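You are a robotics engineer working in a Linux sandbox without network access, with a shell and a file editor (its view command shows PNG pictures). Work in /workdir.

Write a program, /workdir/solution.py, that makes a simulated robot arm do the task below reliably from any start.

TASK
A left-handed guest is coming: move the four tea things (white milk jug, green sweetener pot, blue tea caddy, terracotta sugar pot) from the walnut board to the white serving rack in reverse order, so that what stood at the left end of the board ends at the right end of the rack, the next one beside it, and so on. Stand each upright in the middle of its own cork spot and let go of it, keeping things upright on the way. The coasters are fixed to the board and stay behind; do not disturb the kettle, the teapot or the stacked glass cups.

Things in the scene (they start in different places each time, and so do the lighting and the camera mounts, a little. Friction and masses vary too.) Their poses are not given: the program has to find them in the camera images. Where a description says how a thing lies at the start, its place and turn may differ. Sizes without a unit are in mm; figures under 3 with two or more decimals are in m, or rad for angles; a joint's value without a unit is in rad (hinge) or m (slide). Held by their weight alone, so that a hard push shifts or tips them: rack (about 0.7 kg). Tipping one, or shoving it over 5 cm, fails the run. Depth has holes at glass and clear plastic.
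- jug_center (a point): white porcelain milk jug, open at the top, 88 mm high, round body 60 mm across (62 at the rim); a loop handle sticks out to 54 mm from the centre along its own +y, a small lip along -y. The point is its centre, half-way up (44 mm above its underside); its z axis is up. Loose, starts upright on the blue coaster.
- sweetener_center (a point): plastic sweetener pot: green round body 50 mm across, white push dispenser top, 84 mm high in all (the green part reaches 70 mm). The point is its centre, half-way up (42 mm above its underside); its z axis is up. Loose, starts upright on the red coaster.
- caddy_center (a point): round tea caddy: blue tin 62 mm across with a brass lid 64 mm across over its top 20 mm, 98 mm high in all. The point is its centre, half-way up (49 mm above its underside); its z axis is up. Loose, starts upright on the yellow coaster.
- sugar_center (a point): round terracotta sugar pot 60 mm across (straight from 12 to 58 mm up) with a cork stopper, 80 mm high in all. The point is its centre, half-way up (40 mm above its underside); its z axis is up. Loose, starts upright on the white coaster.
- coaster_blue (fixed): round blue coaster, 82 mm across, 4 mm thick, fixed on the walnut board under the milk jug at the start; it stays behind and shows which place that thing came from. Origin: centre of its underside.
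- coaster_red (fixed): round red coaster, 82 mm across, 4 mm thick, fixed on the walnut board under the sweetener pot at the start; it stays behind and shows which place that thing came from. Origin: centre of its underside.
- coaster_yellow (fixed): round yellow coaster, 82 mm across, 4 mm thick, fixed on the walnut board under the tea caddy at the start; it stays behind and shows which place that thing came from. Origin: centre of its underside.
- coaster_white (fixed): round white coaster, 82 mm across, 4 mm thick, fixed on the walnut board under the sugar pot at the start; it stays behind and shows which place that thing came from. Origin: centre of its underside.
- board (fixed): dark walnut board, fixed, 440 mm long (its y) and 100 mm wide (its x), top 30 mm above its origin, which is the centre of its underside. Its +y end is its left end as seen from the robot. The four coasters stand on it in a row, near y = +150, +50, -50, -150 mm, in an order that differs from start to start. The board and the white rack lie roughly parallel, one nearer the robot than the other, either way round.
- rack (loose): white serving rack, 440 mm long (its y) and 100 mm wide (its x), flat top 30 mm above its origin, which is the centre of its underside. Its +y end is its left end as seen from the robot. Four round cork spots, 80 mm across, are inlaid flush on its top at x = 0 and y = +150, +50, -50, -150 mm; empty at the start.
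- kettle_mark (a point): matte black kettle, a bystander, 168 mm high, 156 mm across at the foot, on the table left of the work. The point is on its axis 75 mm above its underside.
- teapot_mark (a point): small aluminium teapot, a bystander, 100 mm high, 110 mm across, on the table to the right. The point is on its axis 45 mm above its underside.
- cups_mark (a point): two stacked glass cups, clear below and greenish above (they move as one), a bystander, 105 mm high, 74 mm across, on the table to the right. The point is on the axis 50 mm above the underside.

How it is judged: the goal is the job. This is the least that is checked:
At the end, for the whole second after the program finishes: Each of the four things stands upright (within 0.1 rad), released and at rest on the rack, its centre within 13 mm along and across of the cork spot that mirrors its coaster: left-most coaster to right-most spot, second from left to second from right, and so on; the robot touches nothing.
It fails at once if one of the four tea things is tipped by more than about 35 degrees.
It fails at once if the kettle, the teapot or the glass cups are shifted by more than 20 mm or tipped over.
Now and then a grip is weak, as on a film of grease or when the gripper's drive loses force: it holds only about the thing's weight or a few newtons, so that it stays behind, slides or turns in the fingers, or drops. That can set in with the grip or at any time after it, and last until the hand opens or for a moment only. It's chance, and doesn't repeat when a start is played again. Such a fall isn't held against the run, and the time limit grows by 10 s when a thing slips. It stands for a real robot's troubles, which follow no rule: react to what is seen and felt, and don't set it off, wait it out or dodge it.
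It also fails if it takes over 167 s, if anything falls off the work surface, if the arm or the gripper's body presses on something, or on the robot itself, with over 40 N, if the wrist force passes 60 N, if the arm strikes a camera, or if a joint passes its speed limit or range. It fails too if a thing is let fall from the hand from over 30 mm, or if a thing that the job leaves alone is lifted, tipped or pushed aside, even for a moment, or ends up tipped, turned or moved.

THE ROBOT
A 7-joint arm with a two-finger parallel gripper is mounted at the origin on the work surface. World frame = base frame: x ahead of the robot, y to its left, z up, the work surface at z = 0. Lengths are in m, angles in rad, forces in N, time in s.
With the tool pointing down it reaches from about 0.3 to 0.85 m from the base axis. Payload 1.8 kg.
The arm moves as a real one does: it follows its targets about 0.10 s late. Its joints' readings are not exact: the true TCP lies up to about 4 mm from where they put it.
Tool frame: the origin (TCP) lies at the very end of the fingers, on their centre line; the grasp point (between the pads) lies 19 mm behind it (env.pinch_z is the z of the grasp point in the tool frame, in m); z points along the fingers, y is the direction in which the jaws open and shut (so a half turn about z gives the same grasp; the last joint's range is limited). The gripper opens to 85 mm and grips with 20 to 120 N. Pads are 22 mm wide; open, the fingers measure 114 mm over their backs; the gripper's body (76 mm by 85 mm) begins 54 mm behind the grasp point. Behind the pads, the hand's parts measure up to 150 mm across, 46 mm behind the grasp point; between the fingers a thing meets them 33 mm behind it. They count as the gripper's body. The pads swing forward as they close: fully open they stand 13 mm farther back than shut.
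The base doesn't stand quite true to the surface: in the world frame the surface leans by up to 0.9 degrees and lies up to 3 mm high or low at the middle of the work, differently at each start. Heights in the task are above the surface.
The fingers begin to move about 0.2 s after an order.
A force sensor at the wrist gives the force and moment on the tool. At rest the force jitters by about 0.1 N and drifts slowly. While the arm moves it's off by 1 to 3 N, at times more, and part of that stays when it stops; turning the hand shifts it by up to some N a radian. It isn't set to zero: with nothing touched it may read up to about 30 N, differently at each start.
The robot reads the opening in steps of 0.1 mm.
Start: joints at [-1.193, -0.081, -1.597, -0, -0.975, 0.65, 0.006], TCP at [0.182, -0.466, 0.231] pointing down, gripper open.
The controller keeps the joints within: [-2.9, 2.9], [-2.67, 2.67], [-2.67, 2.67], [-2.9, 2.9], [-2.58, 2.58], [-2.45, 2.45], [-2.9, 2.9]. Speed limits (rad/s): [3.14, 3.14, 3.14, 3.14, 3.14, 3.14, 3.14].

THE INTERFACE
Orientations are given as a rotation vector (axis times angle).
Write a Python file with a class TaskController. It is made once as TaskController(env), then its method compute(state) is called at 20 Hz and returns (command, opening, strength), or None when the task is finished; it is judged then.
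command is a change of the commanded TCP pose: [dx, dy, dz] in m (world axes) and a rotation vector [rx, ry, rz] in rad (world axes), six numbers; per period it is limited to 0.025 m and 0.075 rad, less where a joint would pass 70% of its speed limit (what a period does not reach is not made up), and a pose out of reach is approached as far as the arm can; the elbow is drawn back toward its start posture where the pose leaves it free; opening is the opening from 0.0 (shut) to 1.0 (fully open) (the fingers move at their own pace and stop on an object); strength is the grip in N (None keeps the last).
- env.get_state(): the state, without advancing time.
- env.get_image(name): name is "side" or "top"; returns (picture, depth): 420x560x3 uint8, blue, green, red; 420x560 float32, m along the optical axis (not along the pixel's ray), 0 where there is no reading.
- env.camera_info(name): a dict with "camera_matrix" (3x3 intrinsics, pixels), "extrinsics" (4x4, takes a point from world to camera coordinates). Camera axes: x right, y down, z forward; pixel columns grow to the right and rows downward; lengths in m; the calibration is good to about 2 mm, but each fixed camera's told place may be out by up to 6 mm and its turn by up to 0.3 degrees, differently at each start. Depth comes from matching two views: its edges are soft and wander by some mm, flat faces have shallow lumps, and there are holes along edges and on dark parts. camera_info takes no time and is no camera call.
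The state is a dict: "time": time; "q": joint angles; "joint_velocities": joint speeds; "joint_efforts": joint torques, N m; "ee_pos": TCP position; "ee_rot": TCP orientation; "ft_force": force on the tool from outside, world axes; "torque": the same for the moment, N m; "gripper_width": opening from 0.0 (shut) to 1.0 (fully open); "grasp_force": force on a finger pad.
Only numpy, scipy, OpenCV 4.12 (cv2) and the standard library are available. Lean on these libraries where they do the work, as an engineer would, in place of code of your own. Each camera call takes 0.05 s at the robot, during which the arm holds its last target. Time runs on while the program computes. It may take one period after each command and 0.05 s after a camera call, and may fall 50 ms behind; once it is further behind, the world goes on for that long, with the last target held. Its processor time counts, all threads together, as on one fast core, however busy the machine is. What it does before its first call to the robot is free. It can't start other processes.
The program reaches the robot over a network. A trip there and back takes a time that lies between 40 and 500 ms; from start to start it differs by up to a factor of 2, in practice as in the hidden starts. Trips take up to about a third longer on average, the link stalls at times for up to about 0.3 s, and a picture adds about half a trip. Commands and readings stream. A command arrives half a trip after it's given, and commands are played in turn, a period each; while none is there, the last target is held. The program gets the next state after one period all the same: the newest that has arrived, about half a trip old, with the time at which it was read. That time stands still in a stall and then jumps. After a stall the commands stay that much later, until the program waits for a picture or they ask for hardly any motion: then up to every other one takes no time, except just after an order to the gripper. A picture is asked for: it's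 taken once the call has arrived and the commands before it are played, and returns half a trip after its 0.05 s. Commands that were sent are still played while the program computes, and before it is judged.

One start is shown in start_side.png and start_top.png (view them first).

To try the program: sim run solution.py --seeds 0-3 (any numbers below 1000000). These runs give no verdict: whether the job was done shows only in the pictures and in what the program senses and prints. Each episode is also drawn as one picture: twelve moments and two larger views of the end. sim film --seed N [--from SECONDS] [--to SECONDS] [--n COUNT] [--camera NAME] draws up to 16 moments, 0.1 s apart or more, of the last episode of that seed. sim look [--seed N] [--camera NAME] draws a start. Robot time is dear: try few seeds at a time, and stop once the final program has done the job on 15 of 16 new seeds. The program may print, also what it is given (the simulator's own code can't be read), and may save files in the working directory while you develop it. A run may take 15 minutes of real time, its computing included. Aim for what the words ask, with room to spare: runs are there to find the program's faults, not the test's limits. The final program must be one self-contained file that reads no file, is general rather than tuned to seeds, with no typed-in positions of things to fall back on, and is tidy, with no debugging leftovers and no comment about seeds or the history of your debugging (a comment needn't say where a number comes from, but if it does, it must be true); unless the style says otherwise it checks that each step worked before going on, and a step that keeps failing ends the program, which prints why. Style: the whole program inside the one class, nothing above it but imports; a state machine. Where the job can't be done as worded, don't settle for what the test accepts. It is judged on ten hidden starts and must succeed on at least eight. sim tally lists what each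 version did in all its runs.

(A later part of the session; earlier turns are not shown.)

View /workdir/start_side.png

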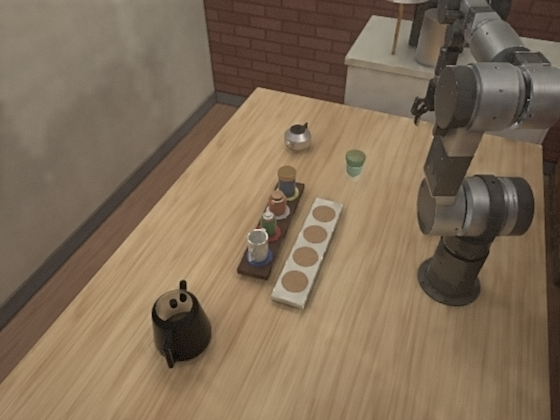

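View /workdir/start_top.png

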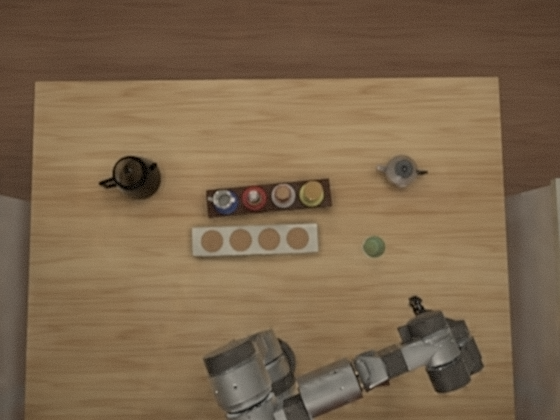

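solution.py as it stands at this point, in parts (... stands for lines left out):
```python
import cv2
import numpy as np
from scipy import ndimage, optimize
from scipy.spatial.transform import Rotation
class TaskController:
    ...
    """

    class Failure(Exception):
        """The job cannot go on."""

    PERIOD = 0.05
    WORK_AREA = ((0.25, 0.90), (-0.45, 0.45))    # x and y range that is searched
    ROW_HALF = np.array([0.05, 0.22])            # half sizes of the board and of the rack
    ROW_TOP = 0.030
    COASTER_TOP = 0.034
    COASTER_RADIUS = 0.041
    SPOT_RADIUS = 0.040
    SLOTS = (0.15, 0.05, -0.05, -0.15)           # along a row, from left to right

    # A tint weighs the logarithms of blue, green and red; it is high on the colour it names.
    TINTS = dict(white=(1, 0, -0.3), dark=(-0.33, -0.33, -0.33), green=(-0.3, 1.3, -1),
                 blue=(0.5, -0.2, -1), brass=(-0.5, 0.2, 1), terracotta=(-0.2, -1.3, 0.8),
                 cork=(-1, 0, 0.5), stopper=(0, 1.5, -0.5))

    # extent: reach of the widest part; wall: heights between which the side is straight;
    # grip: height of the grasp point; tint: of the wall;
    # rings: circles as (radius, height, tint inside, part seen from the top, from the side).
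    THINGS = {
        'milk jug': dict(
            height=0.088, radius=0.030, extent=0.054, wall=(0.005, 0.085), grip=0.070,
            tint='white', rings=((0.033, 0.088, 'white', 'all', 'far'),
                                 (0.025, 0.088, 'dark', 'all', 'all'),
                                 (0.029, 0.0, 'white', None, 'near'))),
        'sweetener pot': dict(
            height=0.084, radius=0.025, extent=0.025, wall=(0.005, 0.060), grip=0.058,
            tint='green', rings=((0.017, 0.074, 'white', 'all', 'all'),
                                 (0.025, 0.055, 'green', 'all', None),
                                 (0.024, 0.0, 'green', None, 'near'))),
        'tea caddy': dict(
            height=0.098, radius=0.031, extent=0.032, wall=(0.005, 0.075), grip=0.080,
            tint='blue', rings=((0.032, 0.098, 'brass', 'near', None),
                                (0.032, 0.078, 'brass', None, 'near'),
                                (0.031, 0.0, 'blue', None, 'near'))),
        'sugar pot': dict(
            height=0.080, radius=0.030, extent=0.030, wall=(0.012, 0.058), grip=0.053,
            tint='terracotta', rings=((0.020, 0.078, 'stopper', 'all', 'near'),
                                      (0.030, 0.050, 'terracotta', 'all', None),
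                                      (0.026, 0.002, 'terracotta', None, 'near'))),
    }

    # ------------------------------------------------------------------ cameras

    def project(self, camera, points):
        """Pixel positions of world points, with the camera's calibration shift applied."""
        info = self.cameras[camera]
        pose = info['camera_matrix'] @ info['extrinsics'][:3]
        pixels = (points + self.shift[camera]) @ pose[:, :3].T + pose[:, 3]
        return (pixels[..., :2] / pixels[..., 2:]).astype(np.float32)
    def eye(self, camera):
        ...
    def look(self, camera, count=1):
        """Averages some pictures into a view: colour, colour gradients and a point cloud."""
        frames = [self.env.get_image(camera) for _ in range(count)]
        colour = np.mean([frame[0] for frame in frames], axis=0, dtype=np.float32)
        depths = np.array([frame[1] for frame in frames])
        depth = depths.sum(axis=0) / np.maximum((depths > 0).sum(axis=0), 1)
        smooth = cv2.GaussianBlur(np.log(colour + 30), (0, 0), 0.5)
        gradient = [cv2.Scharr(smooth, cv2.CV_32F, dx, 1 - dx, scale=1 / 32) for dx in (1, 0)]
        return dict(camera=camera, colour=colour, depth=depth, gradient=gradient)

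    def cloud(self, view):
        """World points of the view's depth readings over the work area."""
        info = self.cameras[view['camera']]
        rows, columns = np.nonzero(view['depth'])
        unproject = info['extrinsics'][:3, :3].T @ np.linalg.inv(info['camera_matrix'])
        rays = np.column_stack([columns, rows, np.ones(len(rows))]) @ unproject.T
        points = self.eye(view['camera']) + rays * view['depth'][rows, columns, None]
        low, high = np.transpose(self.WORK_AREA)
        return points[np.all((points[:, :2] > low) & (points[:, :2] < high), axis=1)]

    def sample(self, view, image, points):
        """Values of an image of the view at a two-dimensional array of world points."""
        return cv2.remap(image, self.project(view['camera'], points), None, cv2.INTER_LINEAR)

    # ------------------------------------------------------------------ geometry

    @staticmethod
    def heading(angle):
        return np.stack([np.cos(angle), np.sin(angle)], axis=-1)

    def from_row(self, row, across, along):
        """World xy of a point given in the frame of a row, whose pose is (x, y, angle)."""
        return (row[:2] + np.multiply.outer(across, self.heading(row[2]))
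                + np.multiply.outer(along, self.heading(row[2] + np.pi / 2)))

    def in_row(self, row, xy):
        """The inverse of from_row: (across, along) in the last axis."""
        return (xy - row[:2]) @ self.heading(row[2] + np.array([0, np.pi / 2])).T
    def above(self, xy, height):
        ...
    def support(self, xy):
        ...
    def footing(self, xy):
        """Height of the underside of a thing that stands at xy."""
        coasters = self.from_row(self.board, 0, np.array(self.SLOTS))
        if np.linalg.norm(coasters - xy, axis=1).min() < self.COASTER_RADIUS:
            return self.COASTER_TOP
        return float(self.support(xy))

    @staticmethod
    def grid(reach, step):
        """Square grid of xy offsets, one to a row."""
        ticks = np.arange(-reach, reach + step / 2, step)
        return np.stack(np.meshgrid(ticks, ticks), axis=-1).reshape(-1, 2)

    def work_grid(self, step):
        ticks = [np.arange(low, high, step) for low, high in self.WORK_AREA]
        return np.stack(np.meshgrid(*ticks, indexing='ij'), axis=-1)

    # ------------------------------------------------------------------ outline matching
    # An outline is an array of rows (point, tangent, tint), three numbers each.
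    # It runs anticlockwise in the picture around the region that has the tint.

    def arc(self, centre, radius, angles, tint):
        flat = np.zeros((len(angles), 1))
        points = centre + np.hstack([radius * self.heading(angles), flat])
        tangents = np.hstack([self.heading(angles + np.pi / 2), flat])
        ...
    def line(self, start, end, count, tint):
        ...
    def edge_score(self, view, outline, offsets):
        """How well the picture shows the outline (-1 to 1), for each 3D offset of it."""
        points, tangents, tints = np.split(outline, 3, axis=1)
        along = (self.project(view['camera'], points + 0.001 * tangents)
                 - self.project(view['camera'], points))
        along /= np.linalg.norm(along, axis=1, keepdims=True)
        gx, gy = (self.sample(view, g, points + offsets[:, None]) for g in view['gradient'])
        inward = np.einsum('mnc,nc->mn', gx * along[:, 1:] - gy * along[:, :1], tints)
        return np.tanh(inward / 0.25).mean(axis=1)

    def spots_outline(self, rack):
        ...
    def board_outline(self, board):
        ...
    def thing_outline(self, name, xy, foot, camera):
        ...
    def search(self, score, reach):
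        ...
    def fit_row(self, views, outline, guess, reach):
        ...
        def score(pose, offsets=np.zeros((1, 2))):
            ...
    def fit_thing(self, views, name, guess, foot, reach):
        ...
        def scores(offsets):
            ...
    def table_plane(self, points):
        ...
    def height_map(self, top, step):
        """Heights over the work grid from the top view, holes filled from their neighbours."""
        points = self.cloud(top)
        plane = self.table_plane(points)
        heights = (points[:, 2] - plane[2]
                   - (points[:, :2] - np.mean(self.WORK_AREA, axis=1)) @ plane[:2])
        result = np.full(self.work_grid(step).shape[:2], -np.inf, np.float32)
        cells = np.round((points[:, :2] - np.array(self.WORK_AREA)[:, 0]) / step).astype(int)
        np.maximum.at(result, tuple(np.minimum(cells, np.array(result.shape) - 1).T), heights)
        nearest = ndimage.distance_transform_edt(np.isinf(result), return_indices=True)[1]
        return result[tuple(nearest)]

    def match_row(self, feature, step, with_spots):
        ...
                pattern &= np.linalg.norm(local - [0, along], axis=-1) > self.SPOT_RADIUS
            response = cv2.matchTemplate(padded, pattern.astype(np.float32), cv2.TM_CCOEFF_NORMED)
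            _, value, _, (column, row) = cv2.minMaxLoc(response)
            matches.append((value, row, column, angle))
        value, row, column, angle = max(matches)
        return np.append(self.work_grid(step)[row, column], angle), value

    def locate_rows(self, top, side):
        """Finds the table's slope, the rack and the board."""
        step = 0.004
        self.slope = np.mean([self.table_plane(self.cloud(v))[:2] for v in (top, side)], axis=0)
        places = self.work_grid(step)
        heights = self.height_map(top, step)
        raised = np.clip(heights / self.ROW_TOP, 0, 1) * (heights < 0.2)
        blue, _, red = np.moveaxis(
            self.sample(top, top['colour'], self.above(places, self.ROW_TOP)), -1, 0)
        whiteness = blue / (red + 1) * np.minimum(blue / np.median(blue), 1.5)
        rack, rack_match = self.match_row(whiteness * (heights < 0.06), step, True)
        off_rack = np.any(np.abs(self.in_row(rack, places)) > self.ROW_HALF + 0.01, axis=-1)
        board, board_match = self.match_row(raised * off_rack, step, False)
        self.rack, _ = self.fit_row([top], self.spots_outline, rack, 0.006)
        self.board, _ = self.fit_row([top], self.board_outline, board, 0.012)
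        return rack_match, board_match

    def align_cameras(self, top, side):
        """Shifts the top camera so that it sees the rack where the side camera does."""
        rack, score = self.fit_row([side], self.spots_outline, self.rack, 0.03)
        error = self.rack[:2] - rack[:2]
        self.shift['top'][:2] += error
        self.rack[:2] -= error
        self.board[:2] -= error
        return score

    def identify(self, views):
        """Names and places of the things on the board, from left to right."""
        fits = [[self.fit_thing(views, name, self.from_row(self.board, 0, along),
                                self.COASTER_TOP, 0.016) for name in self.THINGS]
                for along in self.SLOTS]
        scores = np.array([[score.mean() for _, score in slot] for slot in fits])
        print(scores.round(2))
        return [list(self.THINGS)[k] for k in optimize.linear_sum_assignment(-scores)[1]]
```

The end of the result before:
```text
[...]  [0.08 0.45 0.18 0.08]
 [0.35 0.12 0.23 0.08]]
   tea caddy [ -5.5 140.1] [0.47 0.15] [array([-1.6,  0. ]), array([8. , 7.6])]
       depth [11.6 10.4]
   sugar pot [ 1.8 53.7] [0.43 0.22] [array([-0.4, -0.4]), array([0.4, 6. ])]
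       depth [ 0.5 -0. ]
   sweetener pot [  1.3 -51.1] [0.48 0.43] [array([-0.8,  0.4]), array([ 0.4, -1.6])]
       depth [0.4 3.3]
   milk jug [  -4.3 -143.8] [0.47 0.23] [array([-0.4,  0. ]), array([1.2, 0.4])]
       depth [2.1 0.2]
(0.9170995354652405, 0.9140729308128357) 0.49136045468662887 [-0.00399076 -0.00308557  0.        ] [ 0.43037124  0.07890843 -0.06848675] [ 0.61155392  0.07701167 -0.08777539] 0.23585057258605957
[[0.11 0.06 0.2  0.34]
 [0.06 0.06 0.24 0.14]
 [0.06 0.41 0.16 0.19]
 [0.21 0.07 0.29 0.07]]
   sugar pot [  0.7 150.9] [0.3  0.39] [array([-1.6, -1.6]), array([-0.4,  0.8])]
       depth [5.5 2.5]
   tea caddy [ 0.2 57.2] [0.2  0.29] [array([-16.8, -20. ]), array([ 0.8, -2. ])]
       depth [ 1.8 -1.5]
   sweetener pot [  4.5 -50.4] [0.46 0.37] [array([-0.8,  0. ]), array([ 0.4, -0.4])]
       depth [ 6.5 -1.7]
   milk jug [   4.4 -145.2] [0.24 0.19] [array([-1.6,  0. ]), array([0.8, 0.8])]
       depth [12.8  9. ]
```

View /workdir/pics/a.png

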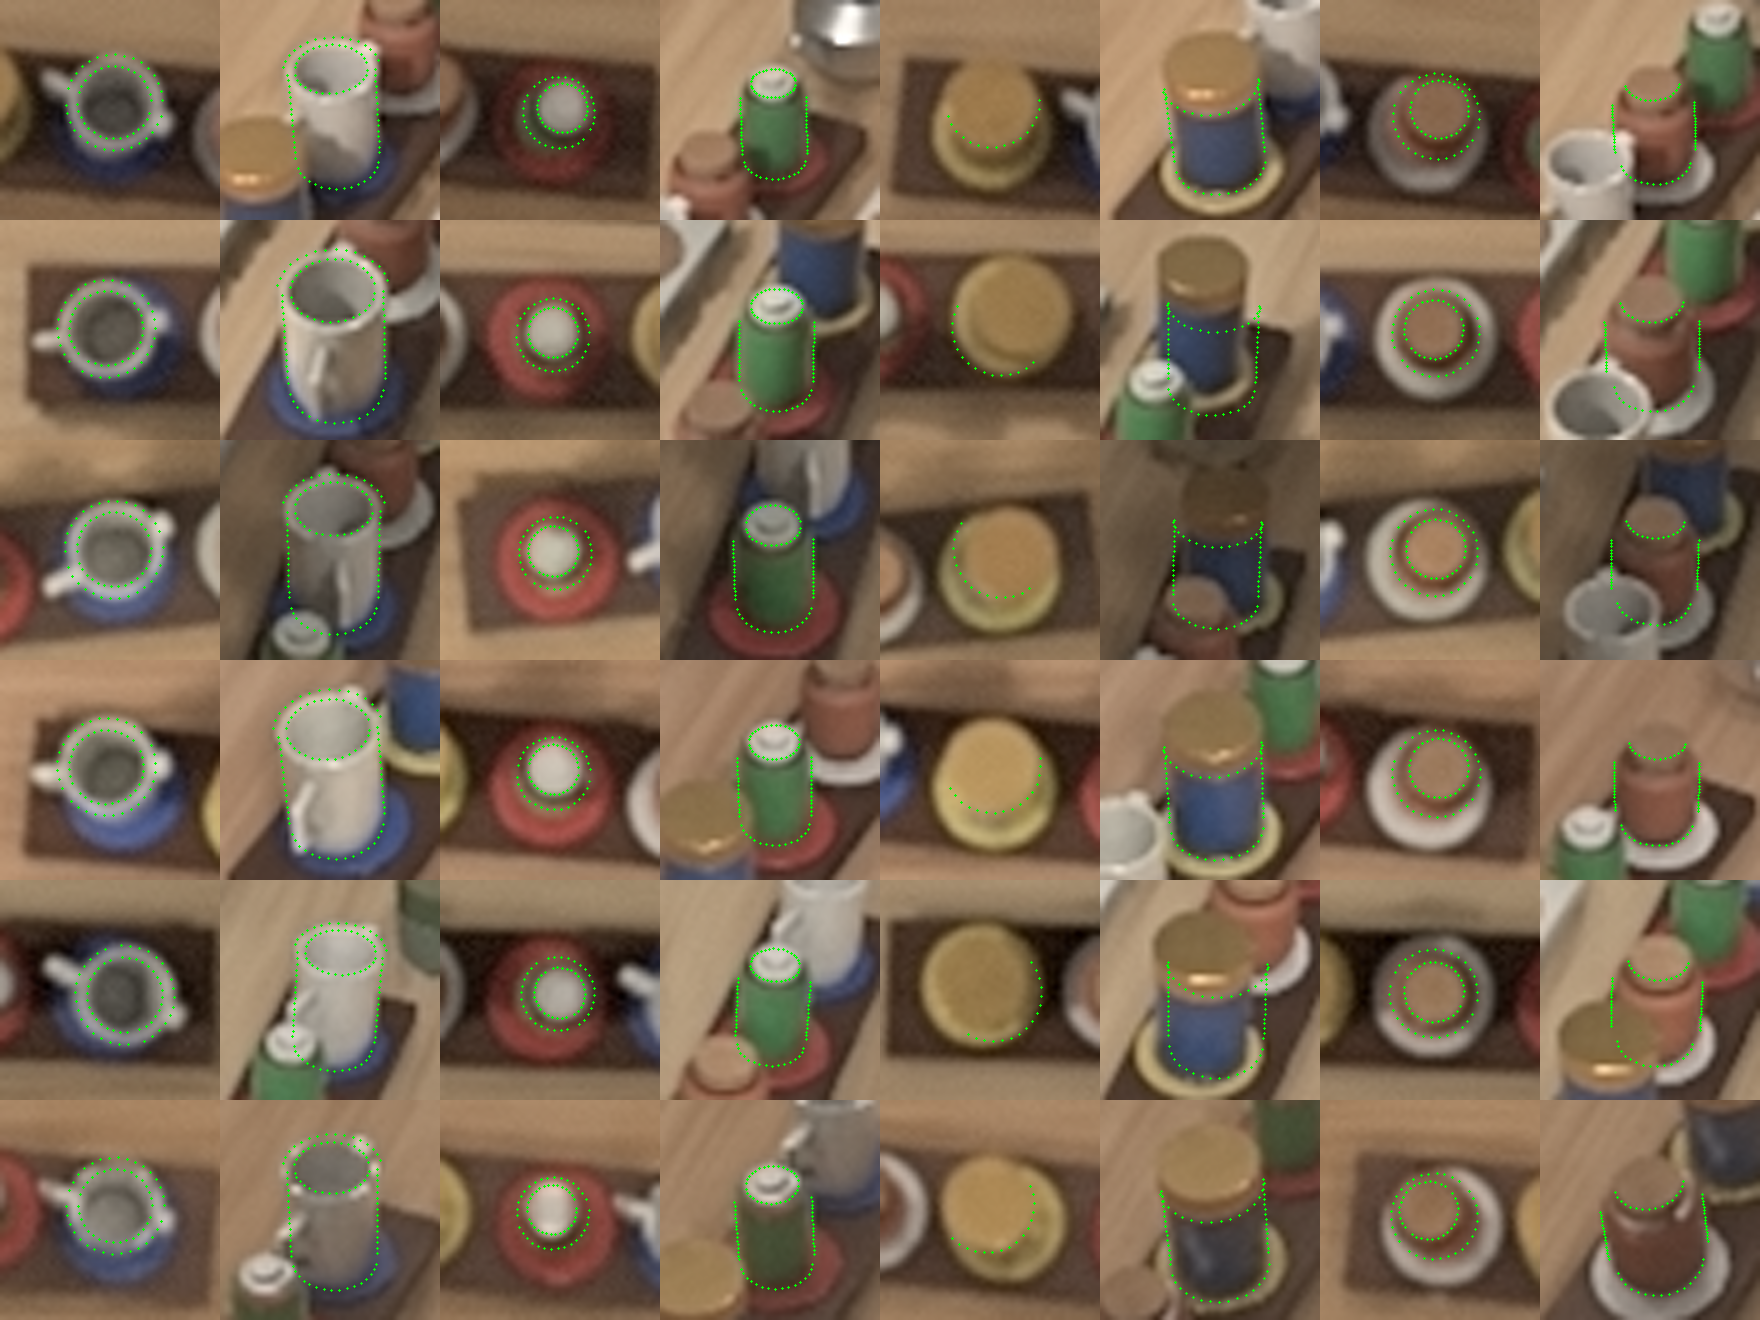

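```bash
cd /workdir; python3 - <<'E'
s=open('solution.py').read()
a=s.index("    # A tint weighs"); b=s.index("    # extent: reach")
s=s[:a]+'''    # A tint says how a region differs from its surroundings. It weighs the steps in log blue,
    # log green, log red and nearness to the camera, and the size of any step in colour.
    TINTS = dict(white=(1, 0, -0.3, 0, 0), dark=(-0.33, -0.33, -0.33, 0, 0),
                 green=(-0.3, 1.3, -1, 0, 0), blue=(0.5, -0.2, -1, 0, 0),
                 brass=(-0.5, 0.2, 1, 0, 0), terracotta=(-0.2, -1.3, 0.8, 0, 0),
                 cork=(-1, 0, 0.5, 0, 0), stopper=(0, 1.5, -0.5, 0, 0),
                 raised=(0, 0, 0, 10, 0), any=(0, 0, 0, 0, 0.5))

'''+s[b:]
s=s.replace("""tint='blue', rings=((0.032, 0.098, 'brass', 'near', None),
                                (0.032, 0.078, 'brass', None, 'near'),
                                (0.031""","""tint='any', rings=((0.031, 0.098, 'raised', 'all', None),
                               (0.032, 0.098, 'any', None, 'far'),
                               (0.032, 0.078, 'brass', None, 'near'),
                               (0.031""")
s=s.replace("""tint='terracotta', rings=((0.020, 0.078, 'stopper', 'all', 'near'),
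                                      (0.030, 0.050, 'terracotta', 'all', None),
                                      (0.026""","""tint='any', rings=((0.020, 0.076, 'stopper', 'all', 'near'),
                               (0.030, 0.050, 'terracotta', 'all', None),
                               (0.026""")
s=s.replace("""        smooth = cv2.GaussianBlur(np.log(colour + 30), (0, 0), 0.5)
""","""        layers = np.dstack([np.log(colour + 30), -self.fill(depth, depth == 0)]).astype(np.float32)
        smooth = cv2.GaussianBlur(layers, (0, 0), 0.5)
""")
s=s.replace("""    def cloud(self""",'''    @staticmethod
    def fill(image, holes):
        """The image with each hole given the value of the nearest pixel that has one."""
        return image[tuple(ndimage.distance_transform_edt(holes, return_indices=True)[1])]

    def cloud(self''')
s=s.replace("""        nearest = ndimage.distance_transform_edt(np.isinf(result), return_indices=True)[1]
        return result[tuple(nearest)]""","        return self.fill(result, np.isinf(result))")
s=s.replace("np.split(outline, 3, axis=1)","np.split(outline, [3, 6], axis=1)")
s=s.replace("""        inward = np.einsum('mnc,nc->mn', gx * along[:, 1:] - gy * along[:, :1], tints)
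        return np.tanh(inward / 0.25).mean(axis=1)""","""        inward = gx * along[:, 1:] - gy * along[:, :1]
        steps = np.dstack([inward, np.linalg.norm(inward[..., :3], axis=-1)])
        return np.tanh(np.einsum('mnc,nc->mn', steps, tints) / 0.25).mean(axis=1)""")
s=s.replace(", three numbers each.",".")
open('solution.py','w').write(s)
E
python3 off.py
```

View /workdir/pics/a.png

```text
(0.8532018065452576, 0.9349262714385986) 0.49931574319625793 [-0.00103675 -0.00684     0.        ] [ 0.54540938 -0.06108606 -0.0898867 ] [ 0.6748783  -0.10963683 -0.08211627] 0.3395228385925293
[[0.07 0.05 0.59 0.26]
 [0.38 0.11 0.36 0.13]
 [0.1  0.05 0.28 0.36]
 [0.05 0.45 0.22 0.2 ]]
   tea caddy [  1.3 149.3] [0.73 0.46] [array([-0.4,  0. ]), array([ 0.8, -1.6])]
       depth [-1.3  0.6]
   milk jug [ 1.9 51. ] [0.46 0.3 ] [array([-0.4, -0.4]), array([0.4, 0.4])]
       depth [12.7 -3.9]
   sugar pot [  5.4 -52.8] [0.3  0.42] [array([ 2.4, -2. ]), array([-2. ,  3.2])]
       depth [2.4 3.9]
   sweetener pot [  -0.8 -144.9] [0.48 0.42] [array([0., 0.]), array([ 0. , -0.4])]
       depth [ 3.  -5.4]
(0.8675939440727234, 0.9271344542503357) 0.4810110071402088 [-0.00068052 -0.0019738   0.        ] [ 0.65948119  0.00517285 -0.06973973] [0.49835813 0.00225402 0.02147931] 0.4900782108306885
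[[0.44 0.09 0.26 0.13]
 [0.08 0.08 0.25 0.38]
 [0.05 0.47 0.22 0.27]
 [0.13 0.06 0.54 0.2 ]]
   milk jug [ -1.9 153.6] [0.52 0.37] [array([ 0. , -0.8]), array([0.4, 0.8])]
       depth [ 8.6 15.6]
   sugar pot [ 2.8 51.5] [0.41 0.35] [array([-1.2, -0.8]), array([0.4, 0.8])]
       depth [ 0. -0.]
   sweetener pot [  0. -50.] [0.5  0.44] [array([-0.4,  0.8]), array([ 0.4, -0.8])]
       depth [ 3.7 -2.1]
   tea caddy [   1.2 -148.8] [0.71 0.37] [array([0.8, 1.2]), array([-0.4, -0.4])]
       depth [2.6 0.2]
(0.9093690514564514, 0.94126296043396) 0.42963379075303954 [-0.00215419  0.01189841  0.        ] [ 0.70900543 -0.01390492 -0.0170584 ] [ 0.52403111 -0.06128771  0.08681569] 0.3298804759979248
[[0.04 0.48 0.25 0.24]
 [0.37 0.1  0.3  0.14]
 [0.13 0.07 0.29 0.37]
 [0.11 0.06 0.45 0.12]]
   sweetener pot [ -3.7 149.1] [0.5  0.47] [array([-0.8,  0. ]), array([ 1.2, -0.4])]
       depth [ 4.5 -0.2]
   milk jug [ 2.7 49. ] [0.42 0.32] [array([-0.4, -1.2]), array([0., 2.])]
       depth [ 20.3 -19. ]
   sugar pot [ -0.7 -54. ] [0.41 0.33] [array([0.4, 0. ]), array([-2.8, -0.8])]
       depth [3.  1.1]
   tea caddy [   1.9 -147. ] [0.68 0.22] [array([0.4, 0. ]), array([-1.2, -2. ])]
       depth [0.2 0.7]
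(0.8846383690834045, 0.9381327629089355) 0.4709925123764659 [ 0.00874643 -0.00102389  0.        ] [0.43346753 0.04491701 0.04251423] [ 0.61079323 -0.02066961 -0.10111437] 0.28966331481933594
[[0.36 0.11 0.24 0.16]
 [0.12 0.09 0.51 0.15]
 [0.08 0.48 0.22 0.17]
 [0.16 0.05 0.25 0.35]]
   milk jug [  6.2 155.9] [0.44 0.29] [array([ 0.4, -0.8]), array([-1.2,  1.2])]
       depth [ 1.3 -1.3]
   tea caddy [-2.  50.2] [0.67 0.36] [array([1.2, 0.4]), array([-2. , -0.4])]
       depth [0.5 0.3]
   sweetener pot [  2.2 -51.4] [0.51 0.45] [array([0., 0.]), array([0., 0.])]
       depth [ 7.3 -1.9]
   sugar pot [   1.2 -149.5] [0.29 0.42] [array([ 0.8, -1.6]), array([0.4, 2. ])]
       depth [-1.   0.8]
(0.8851399421691895, 0.9277833104133606) 0.4431074013612938 [-0.00178534 -0.002318    0.        ] [ 0.59821721 -0.00487517 -0.09326802] [ 0.42414878 -0.11550103 -0.04727   ] 0.2810826301574707
[[0.13 0.08 0.53 0.15]
 [0.09 0.07 0.24 0.39]
 [0.08 0.45 0.2  0.2 ]
 [0.35 0.12 0.27 0.15]]
   tea caddy [  2.1 148.9] [0.68 0.38] [array([1.6, 0.4]), array([-1.2, -2. ])]
       depth [3.6 2. ]
   sugar pot [ 1.4 53.3] [0.43 0.36] [array([0.4, 0. ]), array([-0.8,  3.2])]
       depth [0.9 0.4]
   sweetener pot [  1.3 -51.1] [0.48 0.43] [array([-0.8,  0.4]), array([ 0.4, -1.6])]
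       depth [0.4 3.3]
   milk jug [  -4.3 -143.8] [0.47 0.23] [array([-0.4,  0. ]), array([1.2, 0.4])]
       depth [2.1 0.2]
(0.9170995354652405, 0.9140729308128357) 0.49136045468662887 [-0.00399076 -0.00308557  0.        ] [ 0.43037124  0.07890843 -0.06848675] [ 0.61155392  0.07701167 -0.08777539] 0.26904940605163574
[[0.11 0.06 0.29 0.37]
 [0.06 0.06 0.5  0.16]
 [0.06 0.41 0.23 0.26]
 [0.21 0.07 0.24 0.1 ]]
   sugar pot [  0.4 150. ] [0.3  0.43] [array([-1.2, -0.4]), array([0.4, 0. ])]
       depth [5.9 3.3]
   tea caddy [ 1.9 55.4] [0.68 0.33] [array([0.8, 0.4]), array([-0.4,  0. ])]
       depth [0.2 0.5]
   sweetener pot [  4.5 -50.4] [0.46 0.37] [array([-0.8,  0. ]), array([ 0.4, -0.4])]
       depth [ 6.5 -1.7]
   milk jug [   4.4 -145.2] [0.24 0.19] [array([-1.6,  0. ]), array([0.8, 0.8])]
       depth [12.8  9. ]
```

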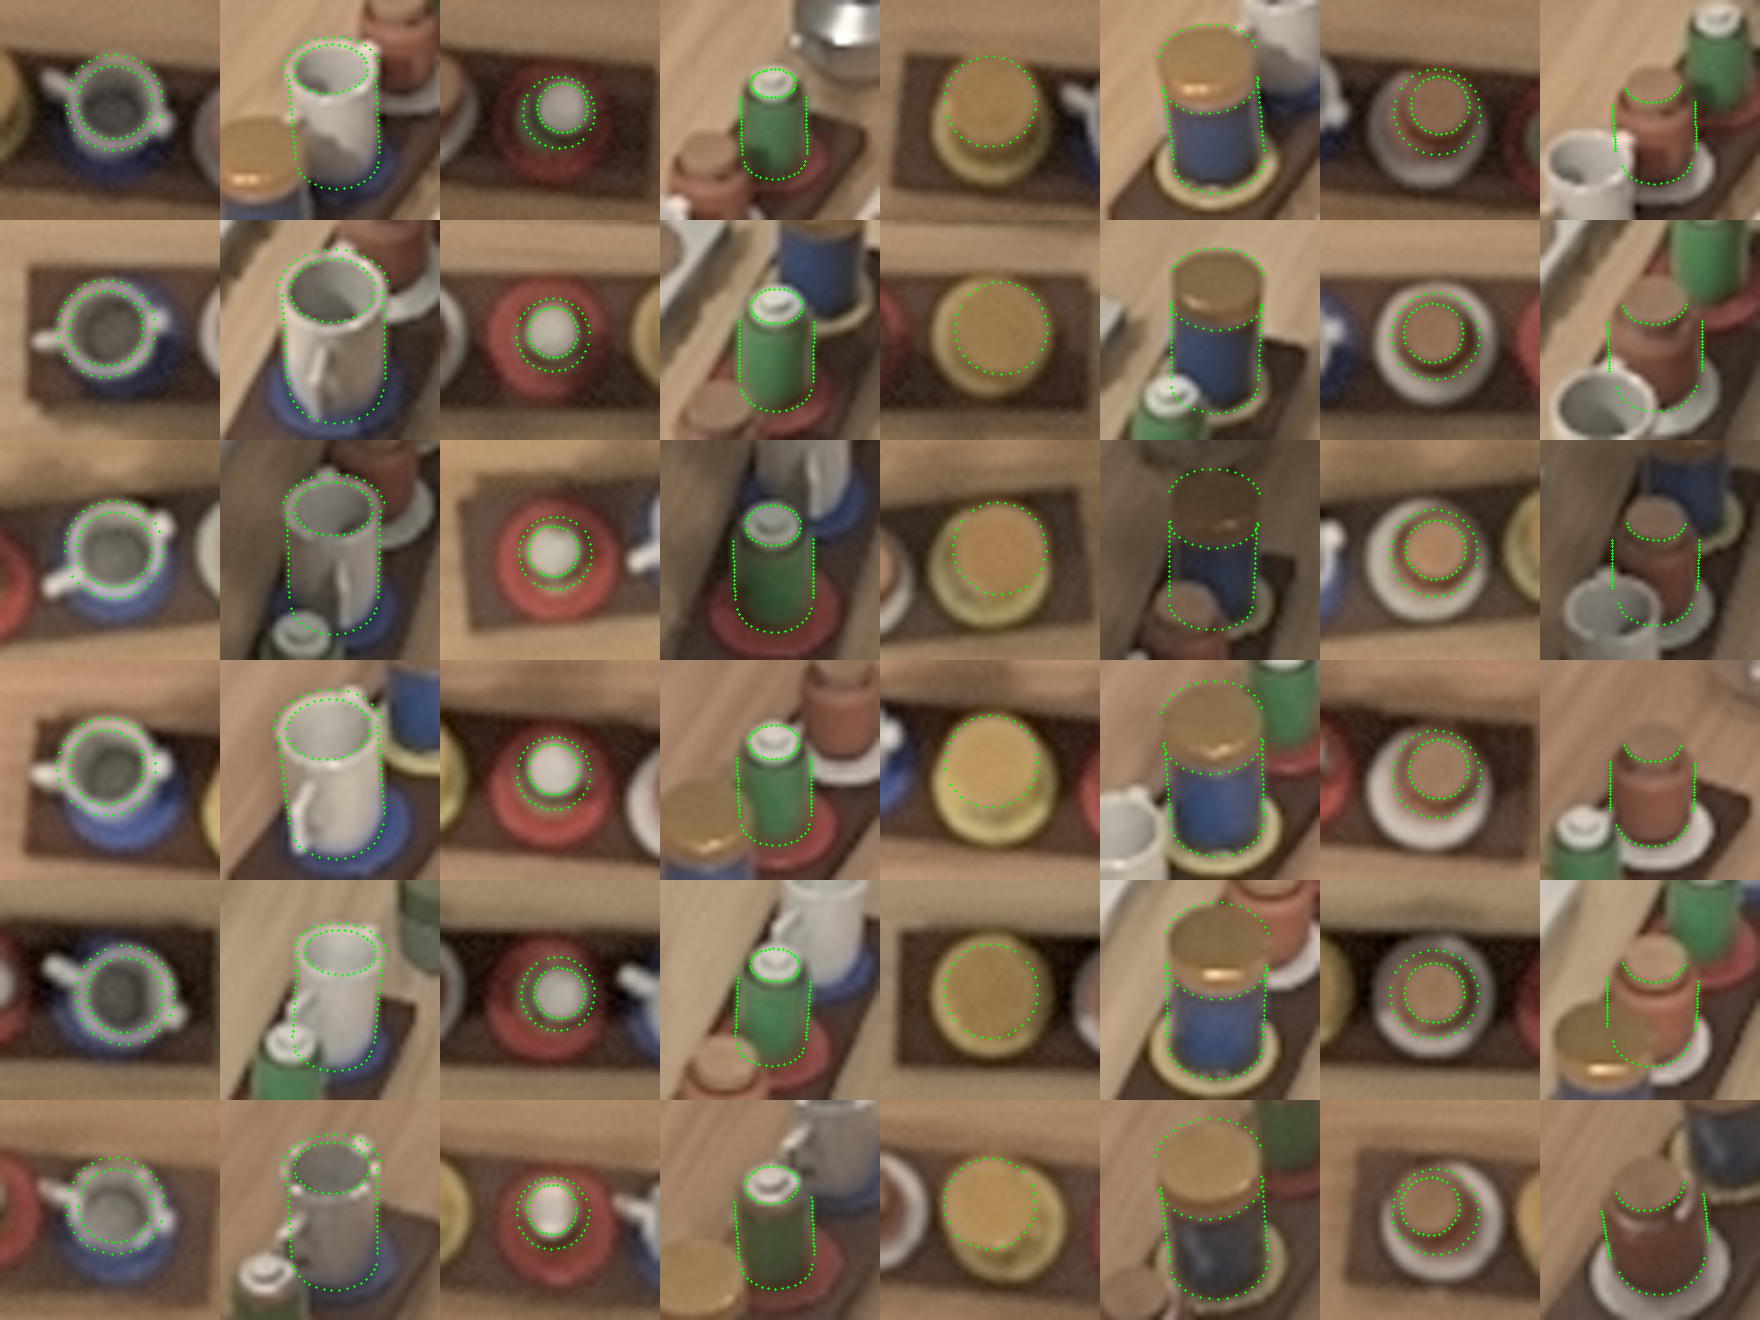

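```bash
cd /workdir; python3 - <<'E'
s=open('solution.py').read()
s=s[:s.index("    def locate_rows(")]
s=s.replace('''    # ------------------------------------------------------------------ cameras
''','''    JUG = 'milk jug'

    PARK = np.array([0.22, -0.33])               # the arm hides nothing from here
    TRAVEL_HEIGHT = 0.18                         # of the empty hand, above all the things
    MAX_OPENING = 0.085
    STRENGTH = 30.0
    ON_SPOT = 0.006                              # a thing farther off its spot is moved again
    MAX_TRIES = 4                                # of any one step or thing

    def __init__(self, env):
        self.env = env
        self.cameras = {name: env.camera_info(name) for name in ('top', 'side')}
        self.shift = {name: np.zeros(3) for name in self.cameras}
        self.slope = np.zeros(2)
        self.board = self.rack = None            # poses (x, y, angle)
        self.order = []                          # names, from the board's left end to its right
        self.places = {}                         # where each thing stands, or is expected
        self.handle = None                       # direction of the jug's handle
        self.clutter = None                      # cells of the work grid that bystanders take
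        self.tries = dict.fromkeys([*self.THINGS, 'find_rows', 'calibrate'], 0)
        self.current = None                      # the thing being moved
        self.sensed = None                       # the latest robot state
        self.position = self.rotation = None     # the commanded pose
        self.yaw = 0.0                           # direction in which the jaws shut
        self.opening = 1.0
        self.state = 'find_rows'
        self.steps = self.find_rows()

    def compute(self, state):
        self.sensed = state
        if self.position is None:
            self.adopt_measured_pose()
        while self.state not in ('done', 'failed'):
            try:
                return next(self.steps), self.opening, self.STRENGTH
            except StopIteration as finished:
                self.state = finished.value
                if self.state != 'done':
                    self.steps = getattr(self, self.state)()
            except self.Failure as failure:
                print(f'Stopped in {self.state}: {failure}')
                self.state = 'failed'
        return None

    # ------------------------------------------------------------------ states

    def find_rows(self):
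        """Finds the rack and the board, and tells which thing stands where."""
        self.count_try('find_rows', 'cannot find the board, the rack and the four things')
        yield from self.pause(0.1)
        views = self.look('top', 2), self.look('side', 2)
        if self.locate_rows(*views) and self.align_cameras(*views) and self.identify(views):
            print('On the board, from the left:', ', '.join(self.order))
            return 'calibrate'
        return 'find_rows'

    def calibrate(self):
        """Shows the shut fingertips to the side camera, to match it to the arm's readings."""
        self.count_try('calibrate', 'cannot see the fingertips in the side camera')
        self.opening = 0.0
        shifts = []
        for along in self.SLOTS[2::-2]:
            backdrop = self.above(self.from_row(self.rack, 0, along), self.ROW_TOP)
            sight = self.eye('side') - backdrop
            tips = backdrop + sight / sight[2] * (self.TRAVEL_HEIGHT - self.ROW_TOP)
            yield from self.move(tips, np.arctan2(sight[1], sight[0]) - np.pi / 2)
            yield from self.settle()
            shifts.append(self.fingertip_shift(self.look('side')))
        if any(s is None for s in shifts) or np.linalg.norm(shifts[0] - shifts[1]) > 0.004:
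            return 'calibrate'
        self.shift['side'] += np.mean(shifts, axis=0)
        yield from self.park()
        views = self.look('top'), self.look('side')
        if not self.align_cameras(*views):
            raise self.Failure('lost sight of the rack')
        return 'inspect'

    def inspect(self):
        """Finds all four things, and picks the next one that is not on its spot."""
        views = self.look('top', 2), self.look('side', 2)
        self.rack, _ = self.fit_row(views, self.spots_outline, self.rack, 0.01)
        self.update_places(views)
        errors = {name: np.linalg.norm(self.places[name] - self.spot(name)) for name in self.order}
        waiting = [name for name in self.order if errors[name] > self.ON_SPOT]
        if not waiting:
            print('Done; off their spots by:',
                  ', '.join(f'{name} {error * 1000:.1f} mm' for name, error in errors.items()))
            return 'done'
        free = [name for name in waiting if self.gap(name, self.spot(name)[None]) > 0]
        if not free:
            raise self.Failure(f'the spot of the {waiting[0]} is blocked')
        self.current = free[0]
        self.count_try(self.current, f'cannot get the {self.current} onto its spot')
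        yield from self.pause(self.PERIOD)
        return 'reach'

    def reach(self):
        """Brings the open fingers down around the thing."""
        shape, xy = self.THINGS[self.current], self.places[self.current]
        foot = self.footing(xy)
        self.opening = 1.0
        yield from self.move(self.above(xy, self.TRAVEL_HEIGHT), self.grasp_yaw())
        yield from self.move(self.above(xy, foot + shape['height']))
        yield from self.settle()
        if (yield from self.feel_down(self.above(xy, foot + self.tip_height())[2], 0.012)):
            print(f'Met something while reaching for the {self.current}')
            return 'withdraw'
        return 'grip'

    def grip(self):
        """Shuts the fingers and checks that they hold something of the right width."""
        self.opening = 0.0
        yield from self.wait_for(lambda: self.sensed['grasp_force'] > self.STRENGTH / 2, 1.5)
        yield from self.pause(0.2)
        if abs(self.width() - 2 * self.THINGS[self.current]['radius']) > 0.006:
            print(f'Gripped {self.width() * 1000:.0f} mm, which is not the {self.current}')
            return 'release'
        return 'lift'

    def lift(self):
        """Raises the thing to its carrying height."""
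        self.route, height = self.plan_route()
        yield from self.move(self.above(self.position[:2], height), speed=0.15)
        yield from self.settle()
        return 'carry' if self.holding() else self.report_loss()

    def carry(self):
        """Follows the route to a point above the spot."""
        for xy in self.route:
            height = self.position[2] - self.above(self.position[:2], 0)[2]
            turn = self.rack[2] - self.yaw
            if self.current == self.JUG:
                self.handle += turn
            yield from self.move(self.above(xy, height), self.yaw + turn, 0.25, self.holding)
            if not self.holding():
                return self.report_loss()
        yield from self.settle()
        return 'lower' if self.holding() else self.report_loss()

    def lower(self):
        """Lowers the thing until it is felt to stand on the rack."""
        xy = self.spot(self.current)
        standing = self.above(xy, self.ROW_TOP + self.tip_height())
        self.places[self.current] = xy
        yield from self.move(standing + [0, 0, 0.012], speed=0.1)
        yield from self.settle()
        yield from self.feel_down(standing[2] - 0.006, 0.003)
        return 'release' if self.holding() else self.report_loss()

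    def release(self):
        self.opening = 1.0
        if not (yield from self.wait_for(lambda: self.sensed['gripper_width'] > 0.97, 3.0)):
            raise self.Failure('the gripper does not open')
        return 'withdraw'

    def withdraw(self):
        """Goes straight up, then out of the cameras' way."""
        if self.position[2] < self.TRAVEL_HEIGHT:
            yield from self.move(self.above(self.position[:2], self.TRAVEL_HEIGHT), speed=0.2)
        yield from self.park()
        return 'inspect'

    def count_try(self, step, complaint):
        self.tries[step] += 1
        if self.tries[step] > self.MAX_TRIES:
            raise self.Failure(complaint)

    def report_loss(self):
        print(f'The {self.current} slipped out of the hand')
        return 'withdraw'

    # ------------------------------------------------------------------ motion

    def width(self):
        return self.sensed['gripper_width'] * self.MAX_OPENING

    def holding(self):
        return self.width() > 0.025

    def adopt_measured_pose(self):
        self.position = np.array(self.sensed['ee_pos'])
        self.rotation = Rotation.from_rotvec(self.sensed['ee_rot'])

    def pause(self, seconds):
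        for _ in range(round(seconds / self.PERIOD)):
            yield np.zeros(6)

    def wait_for(self, condition, seconds):
        """Holds still until the condition is met; tells whether it was, in time."""
        deadline = self.sensed['time'] + seconds
        while not condition() and self.sensed['time'] < deadline:
            yield np.zeros(6)
        return condition()

    def move(self, position, yaw=None, speed=0.4, going=lambda: True):
        """Minimum-jerk straight move with the tool square to the table, while going() holds."""
        self.yaw = self.yaw if yaw is None else yaw
        down = np.append(self.slope, -1)
        jaws = -np.append(self.heading(self.yaw), self.heading(self.yaw) @ self.slope)
        rotation, _ = Rotation.align_vectors([down, jaws], [[0, 0, 1], [0, 1, 0]])
        change = np.append(position - self.position, (rotation * self.rotation.inv()).as_rotvec())
        distance, angle = np.linalg.norm(change.reshape(2, 3), axis=1)
        duration = max(1.875 * distance / speed, np.sqrt(5 * distance), 1.875 * angle, 0.2)
        t = np.linspace(0, 1, int(duration / self.PERIOD) + 2)
        for share in np.diff(t ** 3 * (10 - 15 * t + 6 * t ** 2)):
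            if not going():
                return
            self.position = self.position + share * change[:3]
            self.rotation = Rotation.from_rotvec(share * change[3:]) * self.rotation
            yield share * change

    def settle(self):
        """Waits for the arm to reach the commanded position, making up any shortfall."""
        def arrived():
            return (np.linalg.norm(self.sensed['ee_pos'] - self.position) < 0.0015
                    and np.abs(self.sensed['joint_velocities']).max() < 0.03)

        for _ in range(self.MAX_TRIES):
            if (yield from self.wait_for(arrived, 1.3)):
                return
            goal = self.position
            self.adopt_measured_pose()
            yield from self.move(goal)
        raise self.Failure('the arm does not reach its target')

    def park(self):
        yield from self.move(self.above(self.PARK, self.TRAVEL_HEIGHT + 0.02), 0.0)
        self.opening = 1.0

    def feel_down(self, bottom, lead):
        """Descends to z = bottom, or until the hand is pushed up; tells whether it was.

        The command stays at most lead below the measured position, which bounds the
        force however late the readings are.
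        """
        unloaded = self.sensed['ft_force'][2]
        deadline = self.sensed['time'] + 15
        while self.sensed['time'] < deadline:
            measured = self.sensed['ee_pos'][2]
            if self.sensed['ft_force'][2] - unloaded > 6:
                yield from self.move(np.append(self.position[:2], measured))
                return True
            if measured < bottom + 0.001:
                return False
            step = np.clip(self.position[2] - max(bottom, measured - lead), 0, lead / 6)
            self.position = self.position - [0, 0, step]
            yield np.array([0, 0, -step, 0, 0, 0])
        raise self.Failure('the arm does not go down')

    # ------------------------------------------------------------------ planning

    def spot(self, name):
        return self.from_row(self.rack, 0, -self.SLOTS[self.order.index(name)])

    def tip_height(self):
        """Height of the TCP over the underside of the thing in the hand."""
        return self.THINGS[self.current]['grip'] + self.env.pinch_z

    def discs(self, name, xy):
        """A thing's plan as (centre, radius) pairs: its body, and the jug's handle and lip."""
        discs = [(xy, self.THINGS[name]['radius'] + 0.001)]
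        if name == self.JUG:
            discs += [(xy + out * self.heading(self.handle), 0.008) for out in (0.046, -0.032)]
        return discs

    def gap(self, name, path):
        """Least gap to the other things that a thing has along a path of xy points."""
        return min(np.linalg.norm(centres - other_centre, axis=-1).min() - radius - other_radius
                   for centres, radius in self.discs(name, path)
                   for other in self.order if other != name
                   for other_centre, other_radius in self.discs(other, self.places[other]))

    def grasp_yaw(self):
        """Jaws across the row, turned only to miss the jug's handle or a neighbour."""
        xy = self.places[self.current]
        knuckles = self.footing(xy) + self.THINGS[self.current]['grip'] + 0.035

        def cost(yaw):
            room = 0.015
            for other in set(self.order) - {self.current}:
                tall = self.footing(self.places[other]) + self.THINGS[other]['height'] > knuckles
                hand = (0.075, 0.02) if tall else (0.057, 0.012)
                for centre, radius in self.discs(other, self.places[other]):
                    outside = np.maximum(np.abs(self.in_row(np.append(xy, yaw), centre)) - hand, 0)
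                    room = min(room, np.linalg.norm(outside) - radius)
            on_handle = self.current == self.JUG and abs(np.cos(yaw - self.handle)) > 0.55
            return on_handle - room + 0.002 * abs(yaw - self.board[2])

        return min(self.board[2] + np.radians(np.arange(-90, 91, 10)), key=cost)

    def plan_route(self):
        """Waypoints to the spot, and the TCP's height on the way.

        The thing goes along the rows and crosses between them once, so it is over a flat
        top nearly all the way. It hangs just high enough to clear the rack even if it slides
        to the fingertips. Only if both such routes are blocked does it pass over the others.
        """
        start, goal = self.places[self.current], self.spot(self.current)
        low = self.COASTER_TOP + self.THINGS[self.current]['height'] + 0.006
        needed = min(self.gap(self.current, np.array([start, goal])), 0.025) - 0.003
        for corner in (self.from_row(self.rack, 0, self.in_row(self.rack, start)[1]),
                       self.from_row(self.board, 0, self.in_row(self.board, goal)[1])):
            path = np.vstack([np.linspace(start, corner, 60), np.linspace(corner, goal, 60)])
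            if self.gap(self.current, path) > needed:
                return ([corner, goal] if np.linalg.norm(corner - goal) > 0.01 else [goal]), low
        return [goal], low + max(shape['height'] for shape in self.THINGS.values())

    # ------------------------------------------------------------------ cameras
''')
s+='''    def locate_rows(self, top, side):
        """Finds the table's slope, the rack and the board; tells whether both were seen."""
        step = self.MAP_STEP
        self.slope = np.mean([self.table_plane(self.cloud(v))[:2] for v in (top, side)], axis=0)
        cells = self.work_grid(step)
        heights = self.height_map(top, step)
        raised = np.clip(heights / self.ROW_TOP, 0, 1) * (heights < 0.2)
        blue, _, red = np.moveaxis(
            self.sample(top, top['colour'], self.above(cells, self.ROW_TOP)), -1, 0)
        whiteness = blue / (red + 1) * np.minimum(blue / np.median(blue), 1.5)
        rack, rack_match = self.match_row(whiteness * (heights < 0.06), step, True)
        off_rack = np.any(np.abs(self.in_row(rack, cells)) > self.ROW_HALF + 0.01, axis=-1)
        board, board_match = self.match_row(raised * off_rack, step, False)
        self.rack, _ = self.fit_row([top], self.spots_outline, rack, 0.006)
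        self.board, _ = self.fit_row([top], self.board_outline, board, 0.012)
        self.clutter = ndimage.binary_dilation((heights > 0.04) & (self.support(cells) == 0), iterations=2)
        return min(rack_match, board_match) > 0.55

    def align_cameras(self, top, side):
        """Shifts the top camera so that it sees the rack where the side camera does."""
        rack, score = self.fit_row([side], self.spots_outline, self.rack, 0.03)
        if score < 0.2:
            return False
        error = self.rack[:2] - rack[:2]
        self.shift['top'][:2] += error
        for xy in (self.rack[:2], self.board[:2], *self.places.values()):
            xy -= error
        return True

    def fingertip_shift(self, side):
        """Where the side camera sees the shut fingertips, less where the arm says they are."""
        tips = np.array(self.sensed['ee_pos'])
        sight = (self.eye('side') - tips) / np.linalg.norm(self.eye('side') - tips)
        right = np.cross([0, 0, 1], sight) / np.linalg.norm(sight[:2])
        plane = np.array([right, np.cross(sight, right)])
        front = tips + 0.011 * np.cross(right, [0, 0, 1])
        half, up = 0.012 * right, np.array([0, 0, 0.03])
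        corners = [front - half + up, front - half, front + half, front + half + up]
        outline = np.vstack([self.line(a, b, 12, 'dark')[2:-2] for a, b in zip(corners, corners[1:])])
        shift = self.search(lambda offsets: self.edge_score(side, outline, offsets @ plane), 0.018) @ plane
        print('tips', shift * 1000, self.edge_score(side, outline, shift[None]))
        return shift if self.edge_score(side, outline, shift[None])[0] > 0.3 else None

    def identify(self, views):
        """Matches the four things to the four coasters; tells whether all were seen."""
        names = list(self.THINGS)
        fits = [[self.fit_thing(views, name, self.from_row(self.board, 0, along),
                                self.COASTER_TOP, 0.016) for name in names]
                for along in self.SLOTS]
        scores = np.array([[score.mean() for _, score in slot] for slot in fits])
        slots, kinds = optimize.linear_sum_assignment(-scores)
        self.order = [names[kind] for kind in kinds]
        self.places = {names[kind]: fits[slot][kind][0] for slot, kind in zip(slots, kinds)}
        self.handle = self.handle_direction(views[0])
        return scores[slots, kinds].min() > 0.12

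    def handle_direction(self, top):
        """Direction of the white bar that sticks out from the jug on the board."""
        def score(angle):
            corners = self.above(self.from_row(
                np.append(self.places[self.JUG], angle), np.array([0.038, 0.052, 0.052, 0.038]),
                np.array([-0.005, -0.005, 0.005, 0.005])), self.COASTER_TOP + 0.07)
            outline = np.vstack([self.line(*corners[i:i + 2], 6, 'white') for i in (0, 2)])
            return self.edge_score(top, outline, np.zeros((1, 3)))[0]

        return max(np.radians(np.arange(0, 360, 4)), key=score)

    def update_places(self, views):
        """Finds each thing again: where it is expected, or else wherever it now stands."""
        cells = self.work_grid(self.MAP_STEP)
        heights = self.height_map(views[0], self.MAP_STEP)

        def upright_near(name, guess):
            xy, scores = self.fit_thing(views, name, guess, self.footing(guess), 0.016)
            over = heights[np.linalg.norm(cells - xy, axis=-1) < 0.032] - self.footing(xy)
            top = np.percentile(over, 90) - self.THINGS[name]['height']
            print('   ', name, np.round(xy * 1000, 1), scores.round(2), round(top * 1000))
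            return xy if scores.mean() > 0.12 and abs(top) < 0.03 else None

        found = {name: upright_near(name, self.places[name]) for name in self.order}
        for name in [name for name in self.order if found[name] is None]:
            unknown = (heights - self.support(cells) > 0.035) & (heights < 0.16) & ~self.clutter
            for other, xy in found.items():
                for centre, radius in self.discs(other, xy) if xy is not None else ():
                    unknown &= np.linalg.norm(cells - centre, axis=-1) > radius + 0.012
            blobs, count = ndimage.label(ndimage.binary_closing(unknown, iterations=2))
            for label in np.argsort(-np.bincount(blobs.ravel())[1:])[:4] + 1:
                blob = cells[blobs == label]
                found[name] = upright_near(name, (blob.min(axis=0) + blob.max(axis=0)) / 2)
                if found[name] is not None:
                    break
            else:
                raise self.Failure(f'the {name} is not standing upright anywhere in sight')
        self.places = found
'''
s=s.replace("    ROW_HALF =","    MAP_STEP = 0.004\n    ROW_HALF =")
open('solution.py','w').write(s)
E
cat > wrap.txt <<'E'

import pickle, time as _t
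_Base = TaskController
class _Env:
    def __init__(s, env, owner): s.e=env; s.o=owner; s.pinch_z=env.pinch_z
    def camera_info(s,n): return s.e.camera_info(n)
    def get_state(s): return s.e.get_state()
    def get_image(s,n):
        r=s.e.get_image(n); o=s.o
        o.pics.append(dict(cam=n,img=r,state=o.state,sensed=o.sensed,cur=o.current,shift={k:v.copy() for k,v in o.shift.items()},rack=None if o.rack is None else o.rack.copy(),places={k:v.copy() for k,v in o.places.items()},yaw=o.yaw,handle=o.handle)); return r
class TaskController(_Base):
    def __init__(s, env):
        s.pics=[]; s.log=[]; s.last=None; s.tag='%s_%d'%(RUN,_t.time()*1000%1e7)
        super().__init__(_Env(env,s))
    def dump(s):
        pickle.dump(dict(pics=s.pics,log=s.log,cams=s.cameras,slope=s.slope,board=s.board,order=s.order),open('/workdir/data/r%s.pkl'%s.tag,'wb')); print('log',s.tag,'t=%.1f'%s.sensed['time'])
    def compute(s, st):
        r=super().compute(st)
        s.log.append((s.state,s.current,st,s.position.copy()))
        if s.state!=s.last and VERB: print('%.1f %s w=%.1f g=%.0f'%(st['time'],s.state,s.width()*1000,st['grasp_force']))
        s.last=s.state
        if r is None: s.dump()
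        return r
E
cat > go.sh <<'E'
#!/bin/bash
# go.sh RUN VERB seeds [extra]
(cat solution.py; echo "RUN='$1'; VERB=$2"; cat wrap.txt; [ -n "$4" ] && cat $4) > dev.py; sim run dev.py --seeds $3
E
cat > extra.txt <<'E'
    def carry(s):
        s.look('side'); r=yield from super().carry(); s.look('side'); return r
E
chmod +x go.sh; ./go.sh a 1 0-1 extra.txt
```

```text
seed 0: ran (16.39 s, 0.42 s of it while the program computed)
  peaks (forces smoothed over 0.04 s; joint_speed as a share of its limit): {'wrist_N': 1.88, 'joint_speed': 0.41}
  printed:
    0.0 find_rows w=85.0 g=0
    On the board, from the left: milk jug, tea caddy, sweetener pot, sugar pot
    0.0 calibrate w=85.0 g=0
    tips [-2.36926741 -1.90650098  1.07323156] [0.46298354]
    tips [-1.73013988 -2.32202025  1.17253483] [0.52682177]
        milk jug [634.2 136.6] [0.44 0.28] -33
        tea caddy [615.7  33.5] [0.68 0.36] 1
        sweetener pot [609.2 -69.1] [0.51 0.45] -16
        sugar pot [ 598.7 -166.6] [0.29 0.41] -3
        milk jug [634.4 136.4] [0.44 0.27] -33
        milk jug [656.8  76. ] [0.07 0.07] -12
        milk jug [ 259.2 -349.2] [0.11 0.01] 199
        milk jug [ 534.4 -352. ] [0.02 0.06] -35
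    Stopped in inspect: the milk jug is not standing upright anywhere in sight
    12.3 failed w=0.0 g=0
    log a_8183886 t=12.3
seed 1: ran (16.77 s, 0.55 s of it while the program computed)
  peaks (forces smoothed over 0.04 s; joint_speed as a share of its limit): {'wrist_N': 1.61, 'joint_speed': 0.29}
  printed:
    0.0 find_rows w=85.0 g=0
    On the board, from the left: sweetener pot, milk jug, sugar pot, tea caddy
    0.0 calibrate w=85.0 g=0
    tips [-2.4605612  -2.20572765  0.87201154] [0.63209257]
    tips [-1.20219217 -2.55524665  1.33620678] [0.71401539]
        sweetener pot [508.9  90.1] [0.49 0.47] -3
        milk jug [524.1  -9.2] [0.43 0.33] -40
        sugar pot [ 529.2 -112. ] [0.4  0.32] -3
        tea caddy [ 540.3 -203.6] [0.65 0.24] -3
        milk jug [524.   -9.2] [0.43 0.33] -40
        milk jug [635.6 387.6] [0.07 0.08] 42
        milk jug [591.2 353.2] [0.1  0.05] 47
        milk jug [ 243.6 -367.2] [0.17 0.03] 410
    Stopped in inspect: the milk jug is not standing upright anywhere in sight
    12.8 failed w=0.0 g=0
    log a_8183366 t=12.8
seed 0 drawn, picture: /workdir/pics/film_9_0.png
seed 1 drawn, picture: /workdir/pics/film_9_1.png
2 run
```

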